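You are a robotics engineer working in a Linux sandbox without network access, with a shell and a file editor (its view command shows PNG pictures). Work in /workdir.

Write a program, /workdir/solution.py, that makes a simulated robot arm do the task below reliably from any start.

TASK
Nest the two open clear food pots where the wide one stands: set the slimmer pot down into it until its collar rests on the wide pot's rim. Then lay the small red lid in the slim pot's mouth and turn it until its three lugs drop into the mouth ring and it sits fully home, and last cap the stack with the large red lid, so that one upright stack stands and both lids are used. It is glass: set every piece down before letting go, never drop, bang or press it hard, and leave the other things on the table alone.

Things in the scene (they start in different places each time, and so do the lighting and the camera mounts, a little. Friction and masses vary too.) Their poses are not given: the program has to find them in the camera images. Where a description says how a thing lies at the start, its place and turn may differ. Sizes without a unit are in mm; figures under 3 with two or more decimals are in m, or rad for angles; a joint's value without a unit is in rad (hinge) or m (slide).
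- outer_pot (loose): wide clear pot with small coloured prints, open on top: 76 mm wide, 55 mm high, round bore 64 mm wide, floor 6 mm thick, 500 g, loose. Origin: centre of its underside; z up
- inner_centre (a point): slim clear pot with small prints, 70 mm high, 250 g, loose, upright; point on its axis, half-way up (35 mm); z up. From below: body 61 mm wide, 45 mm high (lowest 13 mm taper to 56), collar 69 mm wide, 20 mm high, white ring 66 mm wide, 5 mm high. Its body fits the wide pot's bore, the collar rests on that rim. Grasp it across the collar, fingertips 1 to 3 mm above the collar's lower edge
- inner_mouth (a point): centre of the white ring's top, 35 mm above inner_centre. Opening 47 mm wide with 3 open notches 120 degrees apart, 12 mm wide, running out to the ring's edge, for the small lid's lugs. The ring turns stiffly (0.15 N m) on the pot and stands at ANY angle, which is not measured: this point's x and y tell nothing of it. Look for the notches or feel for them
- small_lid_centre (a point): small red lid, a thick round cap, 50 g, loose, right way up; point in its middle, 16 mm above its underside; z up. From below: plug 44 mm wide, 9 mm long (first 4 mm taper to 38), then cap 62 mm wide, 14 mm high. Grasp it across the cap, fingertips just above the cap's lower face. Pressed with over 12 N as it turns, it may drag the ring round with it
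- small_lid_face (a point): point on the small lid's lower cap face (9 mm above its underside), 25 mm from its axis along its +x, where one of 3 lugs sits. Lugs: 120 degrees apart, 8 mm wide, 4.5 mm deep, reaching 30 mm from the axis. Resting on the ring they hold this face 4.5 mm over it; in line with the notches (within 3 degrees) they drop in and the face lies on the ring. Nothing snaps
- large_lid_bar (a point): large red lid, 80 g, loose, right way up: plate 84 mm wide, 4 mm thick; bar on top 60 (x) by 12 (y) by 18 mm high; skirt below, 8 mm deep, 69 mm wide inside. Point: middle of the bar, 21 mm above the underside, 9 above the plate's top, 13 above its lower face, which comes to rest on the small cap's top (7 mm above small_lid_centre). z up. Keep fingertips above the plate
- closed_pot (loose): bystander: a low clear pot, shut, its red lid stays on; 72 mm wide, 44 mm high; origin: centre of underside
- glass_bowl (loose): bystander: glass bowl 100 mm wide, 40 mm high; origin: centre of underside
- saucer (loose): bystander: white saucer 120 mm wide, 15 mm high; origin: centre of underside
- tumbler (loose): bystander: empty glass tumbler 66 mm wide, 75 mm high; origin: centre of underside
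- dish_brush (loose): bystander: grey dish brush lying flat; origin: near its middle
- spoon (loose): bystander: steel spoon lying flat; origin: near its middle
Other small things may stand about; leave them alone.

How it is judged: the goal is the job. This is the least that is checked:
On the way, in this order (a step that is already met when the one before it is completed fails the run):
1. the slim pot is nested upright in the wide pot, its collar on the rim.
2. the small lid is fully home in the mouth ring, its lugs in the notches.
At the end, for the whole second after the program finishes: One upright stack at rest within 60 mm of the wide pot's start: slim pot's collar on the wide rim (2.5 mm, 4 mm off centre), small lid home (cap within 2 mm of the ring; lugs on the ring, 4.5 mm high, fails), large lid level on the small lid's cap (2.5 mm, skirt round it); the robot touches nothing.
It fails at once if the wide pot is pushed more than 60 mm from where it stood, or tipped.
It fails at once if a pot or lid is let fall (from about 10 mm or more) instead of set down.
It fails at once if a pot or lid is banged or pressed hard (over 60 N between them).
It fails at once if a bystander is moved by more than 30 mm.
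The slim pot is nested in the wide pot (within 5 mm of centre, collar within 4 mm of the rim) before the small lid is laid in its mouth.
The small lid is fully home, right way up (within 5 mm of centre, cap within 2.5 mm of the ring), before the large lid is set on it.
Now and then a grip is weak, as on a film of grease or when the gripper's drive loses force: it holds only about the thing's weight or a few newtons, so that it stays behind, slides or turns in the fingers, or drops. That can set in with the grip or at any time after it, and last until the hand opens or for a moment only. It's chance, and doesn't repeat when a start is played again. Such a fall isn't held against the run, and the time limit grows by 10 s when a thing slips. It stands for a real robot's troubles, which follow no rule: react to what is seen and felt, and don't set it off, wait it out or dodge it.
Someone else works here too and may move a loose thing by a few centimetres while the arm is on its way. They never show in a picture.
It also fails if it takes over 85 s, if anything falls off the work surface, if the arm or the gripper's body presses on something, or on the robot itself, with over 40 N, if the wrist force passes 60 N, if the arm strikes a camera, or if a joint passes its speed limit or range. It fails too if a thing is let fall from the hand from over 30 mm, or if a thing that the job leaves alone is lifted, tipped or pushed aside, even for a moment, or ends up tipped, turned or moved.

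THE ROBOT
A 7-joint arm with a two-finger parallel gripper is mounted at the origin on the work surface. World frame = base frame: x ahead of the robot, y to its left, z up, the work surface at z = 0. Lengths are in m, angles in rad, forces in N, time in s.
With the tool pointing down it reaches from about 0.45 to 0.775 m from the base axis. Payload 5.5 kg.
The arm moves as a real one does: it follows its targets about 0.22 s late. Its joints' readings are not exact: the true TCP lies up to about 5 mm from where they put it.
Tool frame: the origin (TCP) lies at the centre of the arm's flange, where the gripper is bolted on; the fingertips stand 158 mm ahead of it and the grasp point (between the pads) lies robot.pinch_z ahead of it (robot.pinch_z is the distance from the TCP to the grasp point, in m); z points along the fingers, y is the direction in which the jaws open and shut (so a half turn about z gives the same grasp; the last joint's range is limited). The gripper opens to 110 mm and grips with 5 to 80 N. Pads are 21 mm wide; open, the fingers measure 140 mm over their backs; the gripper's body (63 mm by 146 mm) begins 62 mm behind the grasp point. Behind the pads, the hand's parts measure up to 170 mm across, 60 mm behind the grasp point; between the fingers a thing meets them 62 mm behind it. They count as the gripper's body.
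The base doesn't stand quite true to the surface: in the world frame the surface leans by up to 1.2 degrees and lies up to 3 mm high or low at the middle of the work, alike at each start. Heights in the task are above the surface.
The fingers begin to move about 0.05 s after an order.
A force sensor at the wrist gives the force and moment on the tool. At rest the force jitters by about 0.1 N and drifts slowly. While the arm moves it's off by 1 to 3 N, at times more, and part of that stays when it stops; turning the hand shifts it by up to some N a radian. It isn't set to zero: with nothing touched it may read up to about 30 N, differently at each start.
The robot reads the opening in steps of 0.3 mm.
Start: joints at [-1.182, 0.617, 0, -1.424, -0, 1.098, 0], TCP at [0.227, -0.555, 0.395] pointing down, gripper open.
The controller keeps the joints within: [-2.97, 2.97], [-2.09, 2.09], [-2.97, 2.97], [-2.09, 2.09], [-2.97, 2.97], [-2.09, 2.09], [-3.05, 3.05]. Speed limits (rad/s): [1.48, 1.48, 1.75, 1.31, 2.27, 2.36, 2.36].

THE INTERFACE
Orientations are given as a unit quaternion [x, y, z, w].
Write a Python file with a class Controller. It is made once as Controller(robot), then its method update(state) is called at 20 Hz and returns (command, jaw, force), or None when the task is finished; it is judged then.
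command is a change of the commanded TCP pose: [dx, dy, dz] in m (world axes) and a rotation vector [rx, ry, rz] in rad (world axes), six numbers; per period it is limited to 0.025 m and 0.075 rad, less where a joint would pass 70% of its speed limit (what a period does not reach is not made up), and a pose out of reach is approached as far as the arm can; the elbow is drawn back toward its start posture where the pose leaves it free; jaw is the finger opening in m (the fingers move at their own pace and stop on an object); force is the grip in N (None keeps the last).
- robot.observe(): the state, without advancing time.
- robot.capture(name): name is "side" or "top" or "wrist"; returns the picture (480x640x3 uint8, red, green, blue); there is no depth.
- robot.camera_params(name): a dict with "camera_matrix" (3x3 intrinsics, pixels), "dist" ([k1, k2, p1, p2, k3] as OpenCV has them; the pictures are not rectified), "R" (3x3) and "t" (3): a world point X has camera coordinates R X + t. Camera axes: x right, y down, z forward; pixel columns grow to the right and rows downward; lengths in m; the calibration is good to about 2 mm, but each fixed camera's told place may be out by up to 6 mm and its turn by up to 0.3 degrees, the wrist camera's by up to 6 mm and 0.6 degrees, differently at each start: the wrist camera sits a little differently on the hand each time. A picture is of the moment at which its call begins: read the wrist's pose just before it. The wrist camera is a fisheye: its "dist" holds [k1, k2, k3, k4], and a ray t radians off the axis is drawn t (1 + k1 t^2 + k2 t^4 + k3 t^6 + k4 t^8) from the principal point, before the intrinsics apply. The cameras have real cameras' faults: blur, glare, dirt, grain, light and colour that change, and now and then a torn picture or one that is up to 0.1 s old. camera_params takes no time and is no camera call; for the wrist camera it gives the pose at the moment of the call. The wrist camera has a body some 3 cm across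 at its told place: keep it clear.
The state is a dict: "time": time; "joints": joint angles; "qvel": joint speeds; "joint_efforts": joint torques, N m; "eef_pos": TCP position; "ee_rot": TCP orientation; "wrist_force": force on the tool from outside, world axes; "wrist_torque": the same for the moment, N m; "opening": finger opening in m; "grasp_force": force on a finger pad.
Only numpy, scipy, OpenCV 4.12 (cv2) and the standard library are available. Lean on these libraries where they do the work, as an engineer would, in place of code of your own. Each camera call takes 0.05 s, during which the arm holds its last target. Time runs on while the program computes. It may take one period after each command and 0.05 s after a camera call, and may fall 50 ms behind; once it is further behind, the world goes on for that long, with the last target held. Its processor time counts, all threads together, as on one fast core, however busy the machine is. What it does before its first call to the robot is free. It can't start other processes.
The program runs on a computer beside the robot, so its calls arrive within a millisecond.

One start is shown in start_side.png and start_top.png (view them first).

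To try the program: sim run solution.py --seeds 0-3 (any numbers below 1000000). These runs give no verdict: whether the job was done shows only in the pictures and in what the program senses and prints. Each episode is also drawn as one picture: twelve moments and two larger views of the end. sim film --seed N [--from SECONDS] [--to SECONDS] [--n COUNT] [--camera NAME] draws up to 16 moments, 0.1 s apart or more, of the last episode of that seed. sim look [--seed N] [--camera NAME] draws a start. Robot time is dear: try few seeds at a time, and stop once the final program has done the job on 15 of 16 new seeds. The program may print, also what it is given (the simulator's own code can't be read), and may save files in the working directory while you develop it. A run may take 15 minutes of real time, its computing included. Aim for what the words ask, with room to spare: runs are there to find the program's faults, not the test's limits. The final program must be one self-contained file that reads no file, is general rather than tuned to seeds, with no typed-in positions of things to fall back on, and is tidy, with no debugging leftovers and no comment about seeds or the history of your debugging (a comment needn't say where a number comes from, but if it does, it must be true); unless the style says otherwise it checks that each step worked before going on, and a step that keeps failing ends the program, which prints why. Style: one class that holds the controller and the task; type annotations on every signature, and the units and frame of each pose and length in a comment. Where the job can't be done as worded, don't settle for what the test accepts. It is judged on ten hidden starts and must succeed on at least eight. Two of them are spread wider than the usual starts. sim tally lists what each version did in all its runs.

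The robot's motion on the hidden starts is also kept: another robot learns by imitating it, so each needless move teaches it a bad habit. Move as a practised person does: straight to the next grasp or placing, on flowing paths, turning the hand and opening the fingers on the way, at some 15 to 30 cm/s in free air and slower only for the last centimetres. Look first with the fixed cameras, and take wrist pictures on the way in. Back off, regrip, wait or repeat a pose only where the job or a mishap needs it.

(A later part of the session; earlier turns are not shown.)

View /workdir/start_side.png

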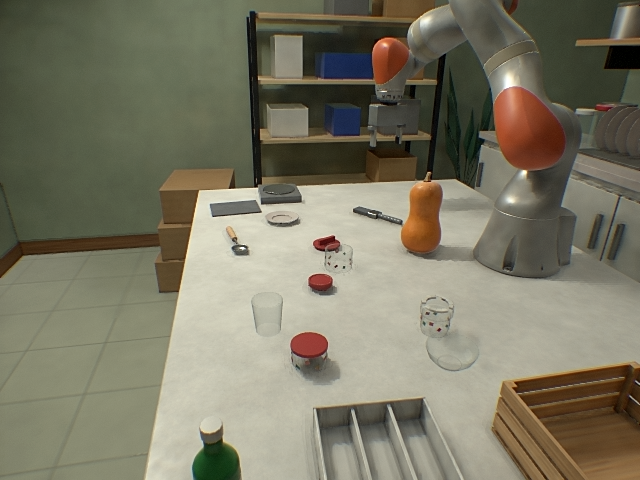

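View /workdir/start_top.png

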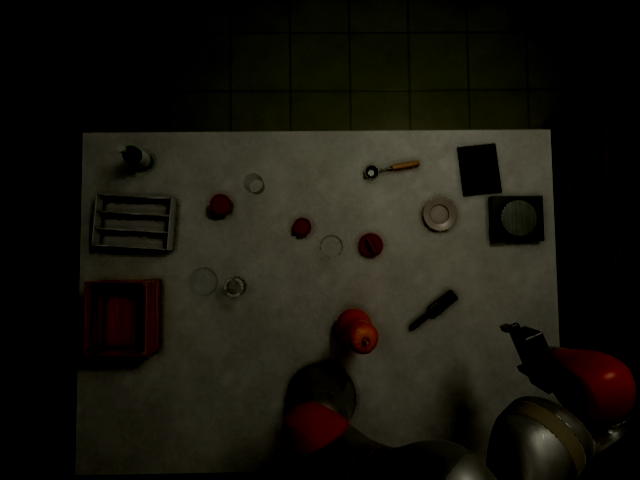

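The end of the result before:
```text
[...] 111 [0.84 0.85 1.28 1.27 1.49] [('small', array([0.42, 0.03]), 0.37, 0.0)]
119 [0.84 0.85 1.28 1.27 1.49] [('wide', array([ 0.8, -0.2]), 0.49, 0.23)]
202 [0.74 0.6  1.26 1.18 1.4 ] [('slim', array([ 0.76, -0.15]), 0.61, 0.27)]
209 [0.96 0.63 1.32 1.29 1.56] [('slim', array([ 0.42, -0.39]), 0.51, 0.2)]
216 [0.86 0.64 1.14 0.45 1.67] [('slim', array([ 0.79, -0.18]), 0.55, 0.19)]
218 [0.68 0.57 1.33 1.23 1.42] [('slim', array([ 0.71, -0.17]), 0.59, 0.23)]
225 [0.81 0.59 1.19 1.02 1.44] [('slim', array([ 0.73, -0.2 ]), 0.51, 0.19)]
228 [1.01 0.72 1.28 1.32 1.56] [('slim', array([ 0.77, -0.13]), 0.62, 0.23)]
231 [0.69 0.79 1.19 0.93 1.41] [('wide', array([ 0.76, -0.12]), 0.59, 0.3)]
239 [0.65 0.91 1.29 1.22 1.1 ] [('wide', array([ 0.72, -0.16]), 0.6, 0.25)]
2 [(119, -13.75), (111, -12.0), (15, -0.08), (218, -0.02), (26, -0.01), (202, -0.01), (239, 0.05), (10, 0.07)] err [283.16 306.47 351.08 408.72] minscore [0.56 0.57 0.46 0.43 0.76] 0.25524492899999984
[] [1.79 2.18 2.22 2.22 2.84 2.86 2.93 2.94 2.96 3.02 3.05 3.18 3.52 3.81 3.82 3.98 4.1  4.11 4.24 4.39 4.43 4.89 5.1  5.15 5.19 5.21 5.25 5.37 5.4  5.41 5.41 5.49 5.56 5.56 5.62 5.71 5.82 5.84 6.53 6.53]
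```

```bash
cd /workdir && python3 - <<'E'
import sys; sys.path.insert(0,'dev')
from ed import Ed
e=Ed()
e.fn('_rim_score','''
    def _rim_score(self, name: str, grey: Array, camera: Camera) -> Array:
        """How well the top picture's edges run all round a pot's rim, with the pot on each grid cell (0 to 1)."""
        radius, height = SIZES[name]
        view = self._on_grid(grey, camera, height)
        slope = cv2.Sobel(view, -1, 1, 0) + 1j * cv2.Sobel(view, -1, 0, 1)
        heading = slope**2 / (np.abs(slope) ** 2 + (2 * np.median(np.abs(slope))) ** 2 + 1e-6)  # at twice the angle
        rows, columns = np.mgrid[-20:21, -20:21] * GRID_STEP
        band, angles = np.exp(-((np.hypot(rows, columns) - radius + 0.003) / 0.005) ** 2), np.arctan2(rows, columns)
        scores = []
        for middle in np.arange(6) * np.pi / 3:
            arc = band * (np.abs(self._wrap(angles - middle)) < np.pi / 6)
            arc = arc / arc.sum() * np.exp(2j * angles)
            scores.append(cv2.filter2D(heading.real, -1, arc.real) + cv2.filter2D(heading.imag, -1, arc.imag))
        return np.clip(np.min(scores, 0), 0, 1)
''')
e.r('''            options[name] = self._peaks(from_side, from_top)
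''','''            options[name] = self._peaks(from_side - (name in LABELS) * beyond, from_top)
''')
e.r('''        options, yaws = {}, {}
''','''        reach = np.hypot(*(GRID_ORIGIN[:, None, None] + GRID_STEP * np.indices(GRID_SHAPE)))  # m from the base
        beyond = (np.abs(reach - np.clip(reach, *REACH)) > 0.04).astype(np.float32)
        options, yaws = {}, {}
''')
e.save()
E
python3 dev/sur3.py
```

```text
12 [1.04 0.86 1.46 1.52 1.55] [('slim', array([ 0.81, -0.1 ]), 0.75, 0.43)]
14 [1.03 0.82 1.62 1.42 1.58] [('slim', array([ 0.42, -0.39]), 0.77, 0.59)]
119 [1.   1.02 0.58 0.78 0.95] [('wide', array([0.66, 0.39]), 0.81, 0.38)]
228 [1.17 0.81 1.56 1.56 1.59] [('slim', array([ 0.77, -0.12]), 0.78, 0.45)]
0 [(119, -14.22), (228, 0.02), (14, 0.05), (12, 0.11), (218, 0.14), (200, 0.14), (239, 0.14), (15, 0.15)] err [  5.15   5.59   7.   409.06] minscore [0.77 0.69 0.58 0.73 0.93] 0.4184657540000032
26 [0.83 0.57 0.82 0.6  0.98] [('slim', array([ 0.34, -0.32]), 0.46, 0.46)]
119 [0.64 0.9  0.54 0.81 0.94] [('wide', array([ 0.42, -0.36]), 0.54, 0.54)]
202 [0.83 0.58 0.84 0.85 0.88] [('slim', array([ 0.41, -0.35]), 0.51, 0.51)]
228 [0.98 0.63 0.77 0.83 0.83] [('slim', array([0.55, 0.15]), 0.56, 0.56)]
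234 [0.83 0.69 0.81 0.8  0.81] [('slim', array([ 0.35, -0.39]), 0.61, 0.61)]
1 [(228, 0.07), (202, 0.08), (234, 0.08), (119, 0.1), (26, 0.11), (14, 0.15), (12, 0.15), (6, 0.17)] err [23.14 23.35 28.   31.26] minscore [0.64 0.57 0.54 0.6  0.68] 0.37863339700000154
12 [0.78 0.71 1.18 1.24 1.42] [('slim', array([ 0.81, -0.13]), 0.59, 0.26)]
15 [0.95 0.5  1.25 1.29 1.5 ] [('slim', array([ 0.78, -0.18]), 0.58, 0.29)]
19 [0.88 0.73 1.13 1.25 1.22] [('slim', array([ 0.79, -0.13]), 0.6, 0.24)]
26 [0.72 0.52 1.22 1.   1.46] [('slim', array([ 0.78, -0.12]), 0.53, 0.21)]
111 [0.75 0.75 1.28 1.27 1.49] [('small', array([0.42, 0.03]), 0.37, 0.0)]
119 [0.75 0.75 1.28 1.27 1.49] [('wide', array([ 0.8, -0.2]), 0.41, 0.23)]
202 [0.64 0.48 1.26 1.18 1.4 ] [('slim', array([ 0.76, -0.15]), 0.48, 0.27)]
209 [0.88 0.54 1.32 1.29 1.56] [('slim', array([ 0.42, -0.39]), 0.44, 0.2)]
214 [0.81 0.69 1.18 1.17 1.27] [('slim', array([ 0.76, -0.13]), 0.57, 0.22)]
218 [0.59 0.5  1.33 1.23 1.42] [('slim', array([ 0.71, -0.17]), 0.51, 0.23)]
228 [0.91 0.64 1.28 1.32 1.56] [('slim', array([ 0.77, -0.13]), 0.57, 0.23)]
239 [0.64 0.82 1.29 1.22 1.1 ] [('wide', array([ 0.72, -0.16]), 0.53, 0.25)]
2 [(119, -13.54), (111, -11.88), (15, -0.09), (26, -0.01), (218, -0.01), (202, 0.01), (228, 0.07), (209, 0.1)] err [199.44 283.16 306.47 771.49] minscore [0.49 0.48 0.46 0.43 0.76] 0.3603809160000111
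```

```bash
cd /workdir && cat > dev/pot.py <<'E'
import sys; sys.path.insert(0,'dev')
from sur import *
from itertools import product
T=pickle.load(open('data/truth.pkl','rb')); G=S.GRID_ORIGIN[:,None,None]+S.GRID_STEP*np.indices(S.GRID_SHAPE); reach=np.hypot(*G); ok=np.abs(reach-np.clip(reach,*S.REACH))<.04
D=[]
for sd in SEEDS:
    d=start(sd); c=S.Controller(Fake(d)); c._sense(d['st']); side,top=c._told_camera('side'),c._told_camera('top')
    sv=cv2.undistort(np.mean(d['side'][1],0).astype(np.float32),side.K,side.dist); tv=cv2.undistort(d['top'][1][0].astype(np.float32),top.K,top.dist)
    grey=cv2.GaussianBlur(np.log(tv.mean(2)+8),(0,0),.8); spots=c._spot_maps(sv)
    sg=np.log(sv.mean(2)+10); bg=cv2.resize(cv2.medianBlur(cv2.resize(sg,(64,48),interpolation=cv2.INTER_AREA),5),(640,480)); dark=np.clip((bg-sg-.15)/.3,0,1).astype(np.float32)
    for n in S.PRINTS:
        best,_=c._print_score(n,spots,side); pr=c._new_piece(n).prints
        ring=np.zeros((41,41),np.float32); cv2.circle(ring,(20,20),round(S.PRINTS[n][0]/S.GRID_STEP),1.,1); ring/=ring.sum()
        mean=cv2.filter2D(sum(c._on_grid(spots[k],side,z) for k,z in zip(S.PRINT_COLOURS,pr[:,2]))/11,-1,ring)
        dk=cv2.blur(c._on_grid(dark,side,.025),(25,25))
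        radius,height=S.SIZES[n]; view=c._on_grid(grey,top,height); sl=cv2.Sobel(view,-1,1,0)+1j*cv2.Sobel(view,-1,0,1); h=sl**2/(abs(sl)**2+(2*np.median(abs(sl)))**2+1e-6)
        r,cc=np.mgrid[-20:21,-20:21]*S.GRID_STEP; b=np.exp(-((np.hypot(r,cc)-radius+.003)/.005)**2); k=b/b.sum()*np.exp(2j*np.arctan2(r,cc))
        rim=cv2.filter2D(h.real,-1,k.real)+cv2.filter2D(h.imag,-1,k.imag); K=np.ones((11,19),np.uint8)
        dist={m:np.linalg.norm(G-T[sd][m][:,None,None],axis=0) for m in T[sd]}
        true=dist[n]<.035; false=ok&np.all([v>.055 for v in dist.values()],0)
        F=np.stack([best,mean,dk,cv2.dilate(rim,K),cv2.dilate(c._rim_score(n,grey,top),K)])
        D.append((sd,n,F[:,true&(best>.3)],F[:,false&(best>.2)]))
R=[]
for km,kd,kr,kq in product((0,.5,1,1.5),(0,.5,1),(0,.2,.35,.5),(0,.3)):
    w=np.array([1,-km,-kd,kr,kq]); m=np.array([(w@a).max()-(w@b).max() for _,_,a,b in D]); t=np.array([(w@a).max() for _,_,a,b in D])
    R.append((np.sort(m)[:5].mean(),km,kd,kr,kq,np.sort(m)[:4],np.median(m),t.min()))
for r in sorted(R,key=lambda r:-r[0])[:12]+[r for r in R if r[2:5]==(0,0,0) or r[2:5]==(0,.35,0)]: print(*r)
E
python3 dev/pot.py
```

```text
0.1472273726761341 0 0.5 0 0.3 [0.06 0.1  0.16 0.19] 0.44172909740591426 0.482308167219162
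0.14063077226281165 0.5 0 0.2 0 [0.12 0.12 0.14 0.15] 0.37334739640355113 0.5567050769925117
0.1402170777413994 0.5 0.5 0 0.3 [0.04 0.06 0.18 0.2 ] 0.4090639499947429 0.407419915497303
0.13756115227937699 1 0 0.2 0 [0.09 0.12 0.16 0.16] 0.35491973981261254 0.47560687065124513
0.13731953524053098 0 0.5 0.2 0 [0.07 0.09 0.14 0.18] 0.4361421756446362 0.5063888162374497
0.13063523299992083 0.5 0.5 0.2 0 [0.06 0.08 0.15 0.16] 0.410990659892559 0.42999705374240876
0.12296190045773985 0 0.5 0.35 0 [0.04 0.07 0.16 0.17] 0.4228079155087472 0.5653127416968345
0.12083330884575845 1 0 0 0.3 [0.05 0.1  0.12 0.16] 0.351307238638401 0.4799740731716156
0.11611889004707336 0 0.5 0 0 [0.06 0.07 0.08 0.17] 0.4077710248529911 0.4139638990163803
0.11445920318365096 1 0 0 0 [0.06 0.07 0.12 0.16] 0.3426615633070469 0.4034979045391083
0.11342631056904792 0.5 0 0 0.3 [0.09 0.09 0.12 0.13] 0.3698104958981276 0.5610722795128822
0.1117325633764267 0.5 0 0 0 [0.08 0.09 0.1  0.12] 0.35698168352246284 0.4845469444990158
0.08777732849121093 0 0 0 0 [0.07 0.08 0.08 0.1 ] 0.3496003597974777 0.5694223642349243
0.08111733406782154 0 0 0.35 0 [0.03 0.07 0.08 0.09] 0.3502378746867181 0.6996481105685234
0.1117325633764267 0.5 0 0 0 [0.08 0.09 0.1  0.12] 0.35698168352246284 0.4845469444990158
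0.09624254614114765 0.5 0 0.35 0 [0.06 0.08 0.1  0.1 ] 0.34526194036006924 0.6125161111354828
0.11445920318365096 1 0 0 0 [0.06 0.07 0.12 0.16] 0.3426615633070469 0.4034979045391083
0.09636225402355196 1 0 0.35 0 [0.03 0.08 0.12 0.13] 0.3194501854479313 0.5314179047942161
0.09314593821763992 1.5 0 0 0 [0.03 0.06 0.11 0.14] 0.3140377253293991 0.3254268318414688
0.06981086865067485 1.5 0 0.35 0 [-0.01  0.05  0.09  0.11] 0.29924994260072707 0.4556525781750679
```

```bash
cd /workdir && python3 - <<'E'
import sys; sys.path.insert(0,'dev')
from ed import Ed
e=Ed()
e.fn('_rim_score','''
    def _rim_score(self, name: str, grey: Array, camera: Camera) -> Array:
        """How well the top picture's edges follow a pot's rim, with the pot on each grid cell (up to 1)."""
        radius, height = SIZES[name]
        view = self._on_grid(grey, camera, height)
        slope = cv2.Sobel(view, -1, 1, 0) + 1j * cv2.Sobel(view, -1, 0, 1)
        heading = slope**2 / (np.abs(slope) ** 2 + (2 * np.median(np.abs(slope))) ** 2 + 1e-6)  # at twice the angle
        rows, columns = np.mgrid[-20:21, -20:21] * GRID_STEP
        band = np.exp(-((np.hypot(rows, columns) - radius + 0.003) / 0.005) ** 2)
        circle = band / band.sum() * np.exp(2j * np.arctan2(rows, columns))
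        return cv2.filter2D(heading.real, -1, circle.real) + cv2.filter2D(heading.imag, -1, circle.imag)
''')
e.r("0.5 * self._rim_score","0.2 * self._rim_score")
e.fn('_print_score','''
    def _print_score(self, name: str, spots: list[Array], camera: Camera) -> tuple[Array, Array]:
        """The share of its prints found with a pot on each grid cell, and its best yaw there (rad, table frame).

        What is found at any yaw, as on a speckled thing, counts against it.
        """
        prints, pad = self._new_piece(name).prints, 16
        layers = [np.pad(self._on_grid(spots[colour], camera, z), pad)
                  for colour, z in zip(PRINT_COLOURS, prints[:, 2])]
        best, usual, yaws = np.zeros((3, *GRID_SHAPE), np.float32)
        turns = np.linspace(0, 2 * np.pi, 66, endpoint=False)
        for yaw in turns:
            total = np.zeros(GRID_SHAPE, np.float32)
            for layer, (i, j, _) in zip(layers, np.rint(prints @ self._turn(yaw).T / GRID_STEP).astype(int) + pad):
                total += layer[i:i + GRID_SHAPE[0], j:j + GRID_SHAPE[1]]
            yaws[total > best] = yaw
            np.maximum(best, total, out=best)
            usual += total
        return (best - 0.7 * usual / len(turns)) / len(prints), yaws
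''')
e.r("if name in LABELS and peak.score < (0.45 if name in PRINTS else 0.3):","if name in LABELS and peak.score < 0.3:")
e.save()
E
sed -i 's/if m>good: good=m; gs=\[p.score for p in ch\]/if m>good: good=m; gs=[p.score for p in ch]; rk=[[q is p for q in P].index(True) for p,P in zip(ch,c.P)]/; s/^    M.append(good-bad);/    if max(rk)>1 and black<2: print("rank",sd,rk)\n    M.append(good-bad);/' dev/sur3.py; python3 dev/sur3.py; sed -n '/def _survey/,/def _on_grid/p' solution.py; awk 'length>120{print FNR}' solution.py
```

```text
rank 20 [0, 0, 0, 2, 0]
rank 216 [0, 0, 0, 2, 0]
rank 221 [0, 0, 0, 2, 0]
rank 234 [0, 0, 0, 2, 0]
0 [(202, 0.13), (119, 0.15), (228, 0.16), (14, 0.17), (6, 0.19), (225, 0.19), (12, 0.19), (111, 0.2)] err [4.53 5.15 5.59 7.  ] minscore [0.63 0.52 0.58 0.73 0.93] 0.2519665559999993
202 [0.7  0.47 0.84 0.85 0.88] [('slim', array([ 0.81, -0.12]), 0.39, 0.39)]
228 [0.86 0.53 0.77 0.83 0.83] [('slim', array([0.55, 0.15]), 0.44, 0.44)]
234 [0.72 0.59 0.81 0.8  0.81] [('slim', array([ 0.35, -0.39]), 0.46, 0.46)]
1 [(202, 0.08), (228, 0.09), (234, 0.12), (14, 0.17), (12, 0.18), (209, 0.19), (119, 0.19), (236, 0.19)] err [23.14 23.35 28.   31.26] minscore [0.57 0.45 0.54 0.6  0.68] 0.23823484500000092
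15 [0.79 0.39 1.25 1.29 1.5 ] [('slim', array([ 0.78, -0.18]), 0.37, 0.23)]
26 [0.72 0.42 1.22 1.   1.46] [('slim', array([ 0.78, -0.12]), 0.34, 0.19)]
111 [0.64 0.66 1.28 1.27 1.49] [('small', array([0.42, 0.03]), 0.37, 0.0)]
119 [0.35 0.63 0.79 1.18 1.46] [('wide', array([ 0.8, -0.2]), 0.3, 0.2)]
202 [0.58 0.41 1.26 1.18 1.4 ] [('slim', array([ 0.76, -0.15]), 0.35, 0.21)]
218 [0.48 0.43 1.33 1.23 1.42] [('slim', array([ 0.71, -0.17]), 0.32, 0.18)]
225 [0.58 0.42 1.19 1.02 1.44] [('slim', array([ 0.45, -0.17]), 0.3, 0.22)]
2 [(111, -11.65), (15, 0.02), (119, 0.04), (202, 0.06), (26, 0.08), (218, 0.11), (225, 0.12), (8, 0.13)] err [  7.52  18.12  20.01 306.47] minscore [0.35 0.39 0.46 0.43 0.76] 0.24383566499999176
    def _survey(self, names: list[str]) -> bool:
        """Find the named pieces, standing on the surface, in the side and top pictures."""
        side, top = self._told_camera("side"), self._told_camera("top")
        views = []
        for camera, name, count in ((side, "side", 3), (top, "top", 1)):
            picture = sum(self.robot.capture(name).astype(np.float32) for _ in range(count)) / count
            views.append(cv2.undistort(picture, camera.K, camera.dist))
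        side_view, top_view = views
        top_grey = cv2.GaussianBlur(np.log(top_view.mean(2) + 8), (0, 0), 0.8)
        edges = self._on_grid(cv2.magnitude(cv2.Sobel(top_grey, -1, 1, 0), cv2.Sobel(top_grey, -1, 0, 1)), top, 0.05)
        busy = np.clip(edges / (np.median(edges) + 0.01) / 2 - 1, 0, 1)
        self.clutter = cv2.GaussianBlur(busy, (0, 0), 0.008 / GRID_STEP)

        spots = self._spot_maps(side_view)
        side_red, top_red = self._redness(side_view), self._redness(top_view)
        side_relief = np.abs(cv2.Laplacian(cv2.GaussianBlur(np.log(side_view[..., 0] + 10), (0, 0), 0.8), -1))
        reach = np.hypot(*(GRID_ORIGIN[:, None, None] + GRID_STEP * np.indices(GRID_SHAPE)))  # m from the base
        beyond = (np.abs(reach - np.clip(reach, *REACH)) > 0.04).astype(np.float32)
        options, yaws = {}, {}
        for name in names:
            if name in PRINTS:
                from_side, yaws[name] = self._print_score(name, spots, side)
                from_top = 0.2 * self._rim_score(name, top_grey, top)
            else:
                from_side, from_top = self._disc_score(name, side_red, side), self._disc_score(name, top_red, top)
            options[name] = self._peaks(from_side - (name in LABELS) * beyond, from_top)
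            absent = self.pieces[name].absent
            for peak in options[name]:
                peak.score -= 0.6 * sum(np.linalg.norm(peak.place - place) < 0.04 for place in absent)
                if name in DISCS:  # where the side camera's line of sight through the lid meets the surface
                    stretch = side.centre[2] / (side.centre[2] - np.mean(DISCS[name][1:]))
                    peak.behind = side.centre[:2] + stretch * (peak.place - side.centre[:2])
            if name in ("large", "closed"):  # alike in outline, but the closed pot's lid is smooth
                relief = cv2.blur(self._on_grid(side_relief, side, DISCS[name][2] + 0.003), (13, 13))
                for peak in options[name]:
                    rough = np.clip(np.log(relief[peak.cell] / 0.025 + 1e-3), -1.5, 1.0)
                    peak.score += 0.12 * rough * (1 if name == "large" else -1)

        def merit(choice: tuple[SimpleNamespace, ...]) -> float:
            """No two pieces stand in one place, and no two lids are the same red patch."""
            places = [peak.place for peak in choice]
            patches = [peak.behind for name, peak in zip(names, choice) if name in DISCS]
            clashes = sum(np.sum(pdist(np.reshape(spots, (-1, 2))) < 0.055) for spots in (places, patches))
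            return sum(peak.score for peak in choice) - clashes

        best = dict(zip(names, max(product(*options.values()), key=merit)))
        # The side camera sees the surface at a flat angle; where both see a lid, the top one places it better.
        shifts = [peak.shift for peak in best.values() if peak.shift is not None]
        shift = 0.8 * np.median(shifts, 0) if shifts else np.zeros(2)
        for name, peak in best.items():
            if name in LABELS and peak.score < 0.3:
                return self._fail(f"the fixed cameras do not show the {LABELS[name]}")
            piece = self.pieces[name]
            piece.pos, piece.doubt, piece.sightings = np.r_[peak.place + shift, piece.level], 0.01, 0
            if name in PRINTS:
                piece.yaw = float(yaws[name][peak.cell])
            elif name == "large":
                view, camera = (side_view, side) if peak.shift is None else (top_view, top)
                piece.yaw, _ = self._find_bar(view[..., 0], camera, piece.pos)
        return True

    @staticmethod
    def _on_grid(image: Array, camera: Camera, height: float) -> Array:
```

```bash
cd /workdir && md5sum solution.py && sim run solution.py --seeds 120-123 | sed 's/(forces smoothed.*limit)//' | grep -v "printed:\|drawn"
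```

```text
f7cba8450dc1dc78056dd07621ad35d7  solution.py
seed 120: ran (22.47 s, 0.32 s of it while the program computed)
  peaks : {'wrist_N': 9.07, 'joint_speed': 0.41}
    The stack is complete after 21.2 s.
seed 121: ran (26.17 s, 0.37 s of it while the program computed)
  peaks : {'wrist_N': 15.65, 'joint_speed': 0.56}; upsets: ['inner_pot was moved 15 mm at 3.2 s']
    The stack is complete after 24.9 s.
seed 122: ran (25.58 s, 0.28 s of it while the program computed)
  peaks : {'wrist_N': 17.2, 'joint_speed': 0.56}; upsets: ['inner_pot was moved 25 mm at 2.8 s']
    The stack is complete after 24.3 s.
seed 123: ran (26.52 s, 0.28 s of it while the program computed)
  peaks : {'wrist_N': 14.25, 'joint_speed': 0.48}; upsets: ['inner_pot was moved 18 mm at 3.8 s']
    The stack is complete after 25.2 s.
4 run
```

```bash
cd /workdir && sim run solution.py --seeds 124-127 | sed 's/(forces smoothed.*limit)//' | grep -v "printed:\|drawn"
```

```text
seed 124: ran (25.34 s, 0.24 s of it while the program computed)
  peaks : {'wrist_N': 12.06, 'joint_speed': 0.49}
    The stack is complete after 24.0 s.
seed 125: ran (22.49 s, 0.24 s of it while the program computed)
  peaks : {'wrist_N': 10.81, 'joint_speed': 0.49}; upsets: ['inner_pot was moved 32 mm at 2.9 s']
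    The stack is complete after 21.2 s.
seed 126: ran (22.52 s, 0.23 s of it while the program computed)
  peaks : {'wrist_N': 13.3, 'joint_speed': 0.45}; upsets: ['inner_pot was moved 18 mm at 1.7 s']
    The stack is complete after 21.2 s.
seed 127: ran (23.08 s, 0.28 s of it while the program computed)
  peaks : {'wrist_N': 16.35, 'joint_speed': 0.47}
    The stack is complete after 21.8 s.
4 run
```

```bash
cd /workdir && sim run solution.py --seeds 128-131 | sed 's/(forces smoothed.*limit)//' | grep -v "printed:\|drawn"
```

```text
seed 128: ran (25.79 s, 0.29 s of it while the program computed)
  peaks : {'wrist_N': 11.34, 'joint_speed': 0.55}
    The stack is complete after 24.5 s.
seed 129: ran (23.02 s, 0.28 s of it while the program computed)
  peaks : {'wrist_N': 15.29, 'joint_speed': 0.44}
    The stack is complete after 21.7 s.
seed 130: ran (22.5 s, 0.3 s of it while the program computed)
  peaks : {'wrist_N': 19.63, 'joint_speed': 0.54}; upsets: ['inner_pot was moved 34 mm at 1.3 s']
    The stack is complete after 21.2 s.
seed 131: ran (26.44 s, 0.29 s of it while the program computed)
  peaks : {'wrist_N': 13.71, 'joint_speed': 0.56}
    The stack is complete after 25.1 s.
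4 run
```

```bash
cd /workdir && sim run solution.py --seeds 132-135 | sed 's/(forces smoothed.*limit)//' | grep -v "printed:\|drawn"; python3 - <<'E'
import cv2,glob,numpy as np
T=[]
for sd in range(120,136):
    im=cv2.imread(sorted(glob.glob(f'pics/film_*_{sd}.png'))[-1])
    a=im[70:200,70:240]; b=im[520:650,970:1140]
    z=lambda v:cv2.resize(v,None,fx=1.9,fy=1.9,interpolation=cv2.INTER_CUBIC)
    a,b=z(a),z(b); w=cv2.resize(im[800:1030,180:420],(a.shape[0],a.shape[0])); t=np.hstack([a,b,w]); cv2.putText(t,str(sd),(3,18),0,.6,(0,255,255),2); T.append(t)
cv2.imwrite('pics/end.png',np.vstack([np.hstack(T[i:i+2]) for i in range(0,16,2)]))
E
```

View /workdir/pics/end.png

```text
seed 132: ran (23.46 s, 0.31 s of it while the program computed)
  peaks : {'wrist_N': 11.11, 'joint_speed': 0.55}
    The stack is complete after 22.2 s.
seed 133: ran (23.37 s, 0.27 s of it while the program computed)
  peaks : {'wrist_N': 15.42, 'joint_speed': 0.55}; upsets: ['inner_pot was moved 21 mm at 1.8 s']
    The stack is complete after 22.1 s.
seed 134: ran (25.92 s, 0.28 s of it while the program computed)
  peaks : {'wrist_N': 12.62, 'joint_speed': 0.49}; upsets: ['inner_pot was moved 31 mm at 4.0 s']
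    The stack is complete after 24.6 s.
seed 135: ran (26.04 s, 0.29 s of it while the program computed)
  peaks : {'wrist_N': 11.94, 'joint_speed': 0.34}
    The stack is complete after 24.7 s.
4 run
```

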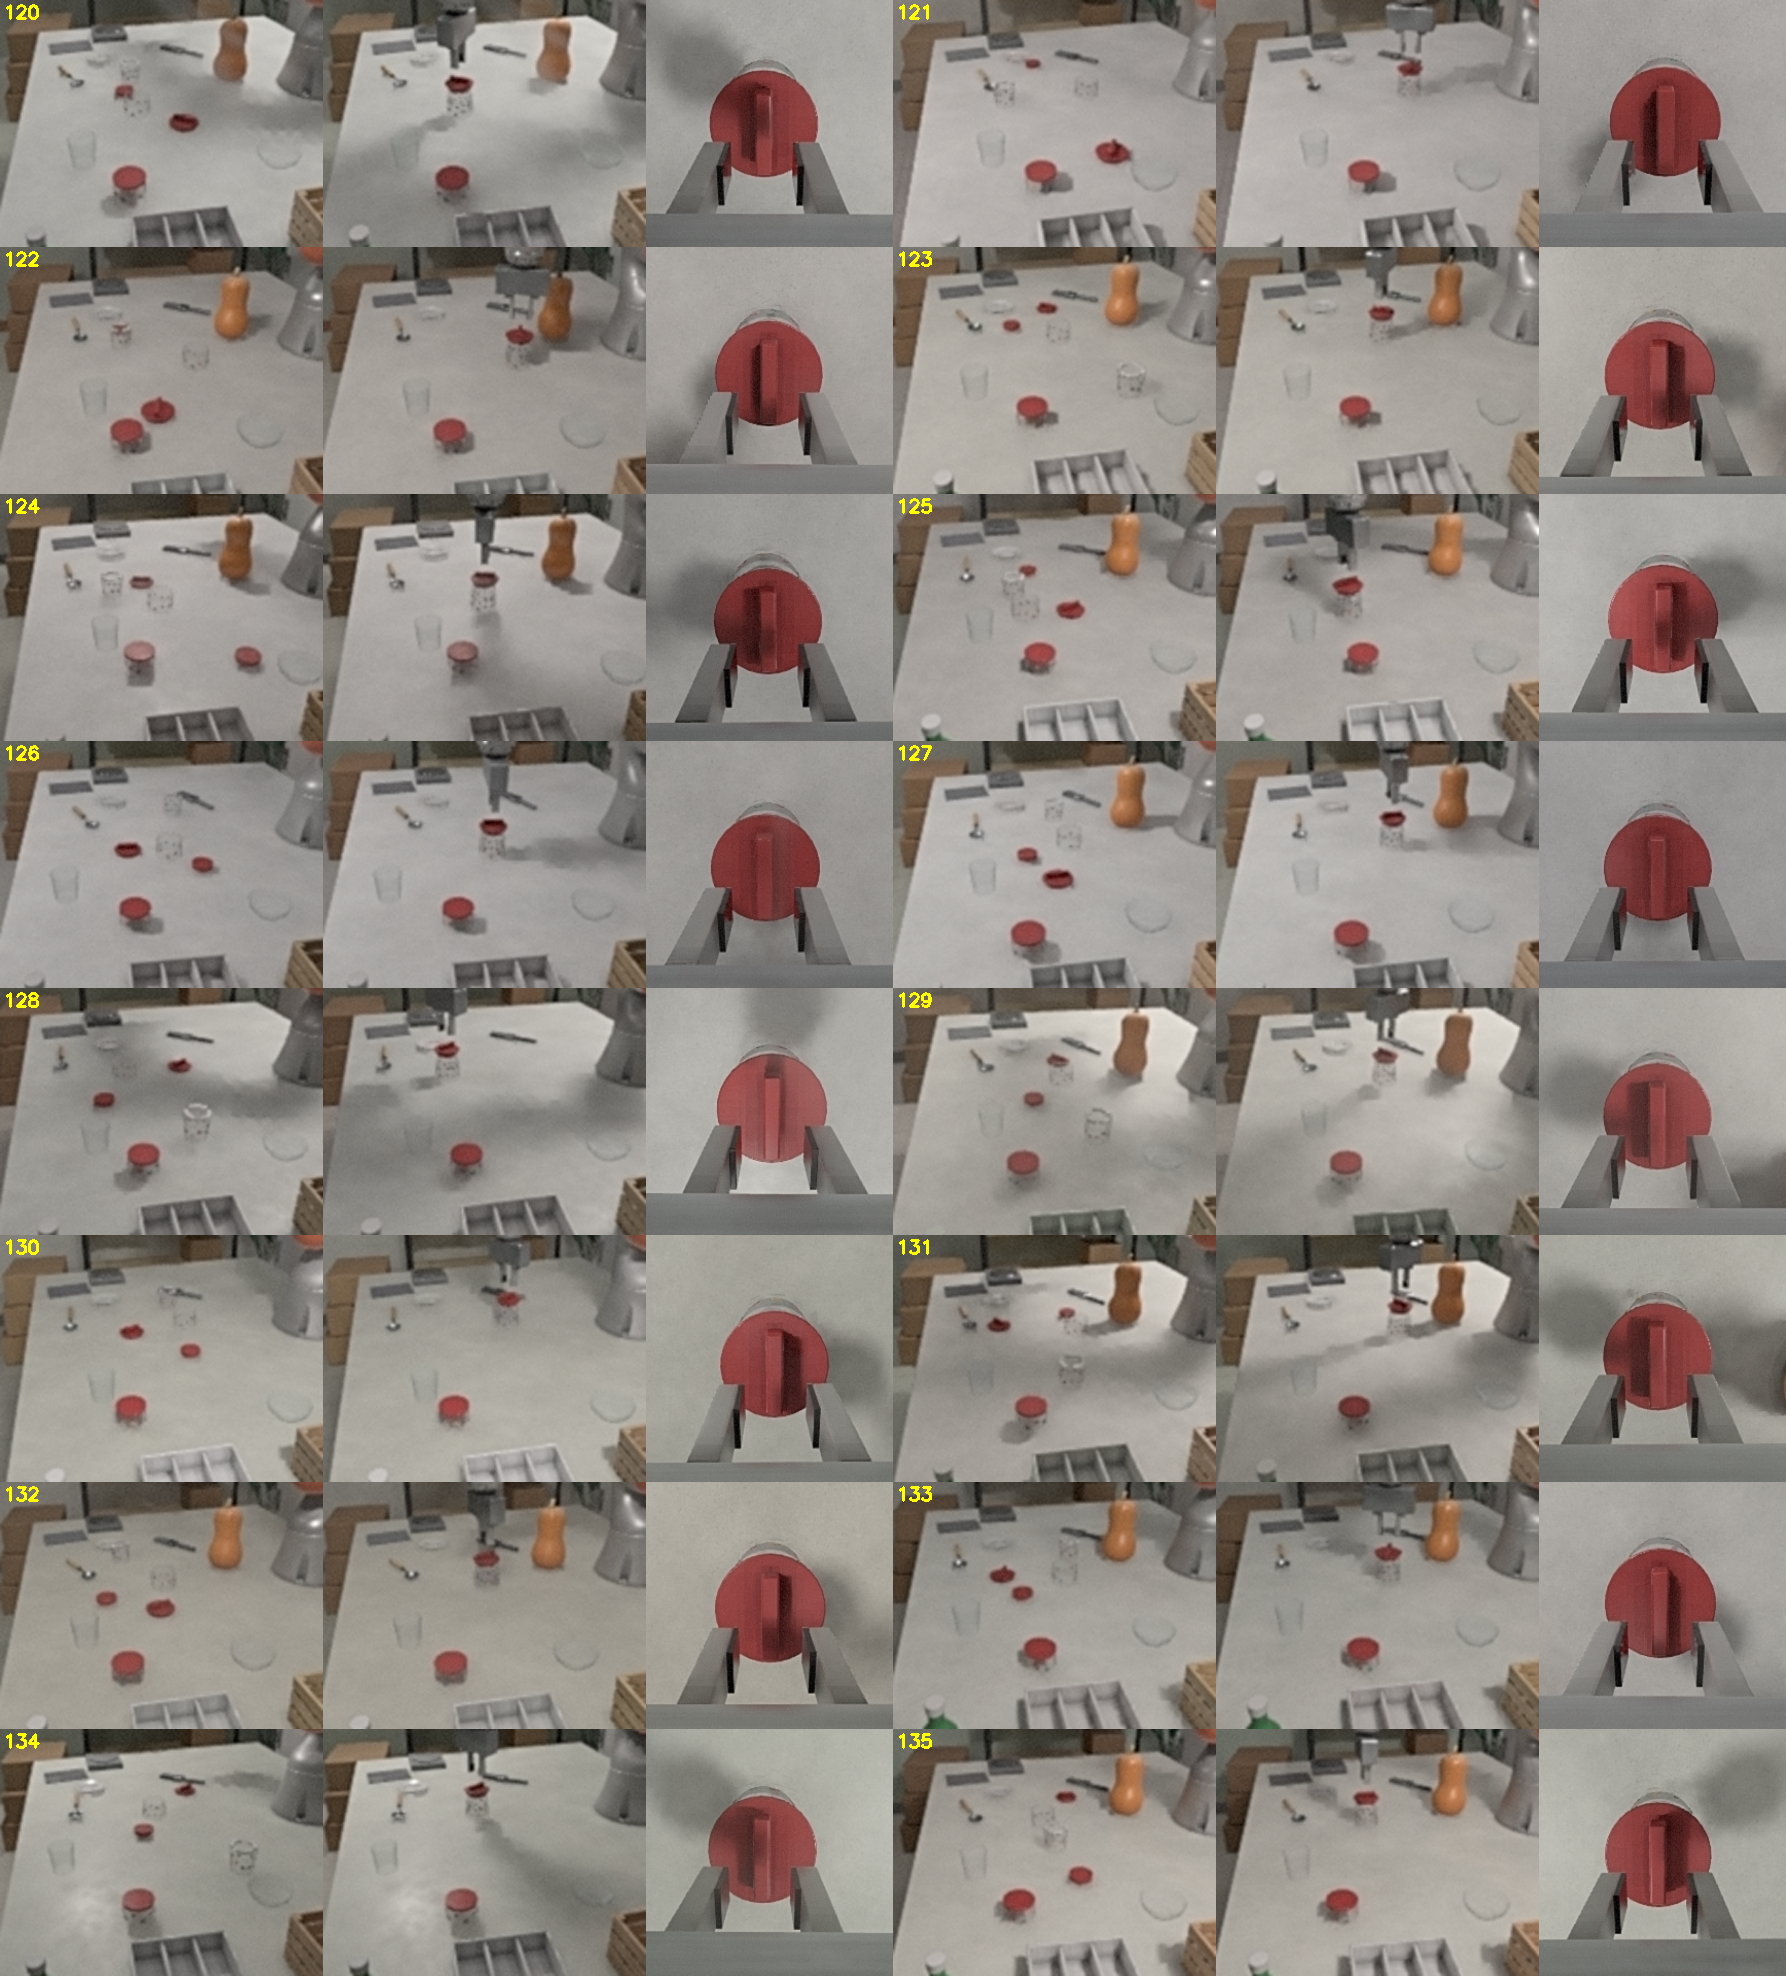

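```bash
cd /workdir && md5sum solution.py; sim tally | tail -22 | cut -c1-260; grep -nic "seed\|debug\|open(f\|pickle" solution.py; grep -n "print(" solution.py; wc -l solution.py
```

```text
f7cba8450dc1dc78056dd07621ad35d7  solution.py
versions 1-7: 33 runs
version 8, dev/rec.py: 4 runs, on seeds 1,5,8,11; peak wrist force 64 N, highest fall 0 mm, largest shift of a thing to be left alone 2 mm
version 9, dev/rec.py: 6 runs, on seeds 8-9,12-14,17; peak wrist force 20 N, highest fall 0 mm, largest shift of a thing to be left alone 2 mm
version 10, dev/rec.py: 11 runs, on seeds 22-27,111,119; peak wrist force 78 N, highest fall 0 mm, largest shift of a thing to be left alone 2 mm
version 11, dev/inj.py: 1 runs, on seeds 30; peak wrist force 10 N, highest fall 2 mm, largest shift of a thing to be left alone 0 mm
version 12, dev/inj.py: 1 runs, on seeds 31; peak wrist force 61 N, highest fall 10 mm, largest shift of a thing to be left alone 7 mm
version 13, dev/inj.py: 2 runs, on seeds 32-33; peak wrist force 22 N, highest fall 81 mm, largest shift of a thing to be left alone 2 mm
version 14, dev/inj.py: 2 runs, on seeds 34-35; peak wrist force 17 N, highest fall 0 mm, largest shift of a thing to be left alone 2 mm
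version 15, solution.py: 12 runs, on seeds 100-111; peak wrist force 70 N, highest fall 0 mm, largest shift of a thing to be left alone 2 mm
version 16, dev/inj.py: 1 runs, on seeds 36; peak wrist force 17 N, highest fall 0 mm, largest shift of a thing to be left alone 2 mm
version 17, solution.py: 8 runs, on seeds 112-119; peak wrist force 18 N, highest fall 0 mm, largest shift of a thing to be left alone 2 mm
version 18, dev/cap.py: 40 runs, on seeds 200-239; peak wrist force 0 N, highest fall 0 mm, largest shift of a thing to be left alone 2 mm
version 19, solution.py as it stands: 16 runs, on seeds 120-135; peak wrist force 20 N, highest fall 0 mm, largest shift of a thing to be left alone 2 mm
0
203:            print(f"Stopping: {self.trouble}.")
210:                print(f"{self.time:.1f} s, {LABELS[name]}: {self.trouble}.")
212:                print(f"Stopping: the {LABELS[name]} is not in place after {ATTEMPTS} attempts.")
216:        print(f"The stack is complete after {self.time:.1f} s.")
1126 solution.py
```

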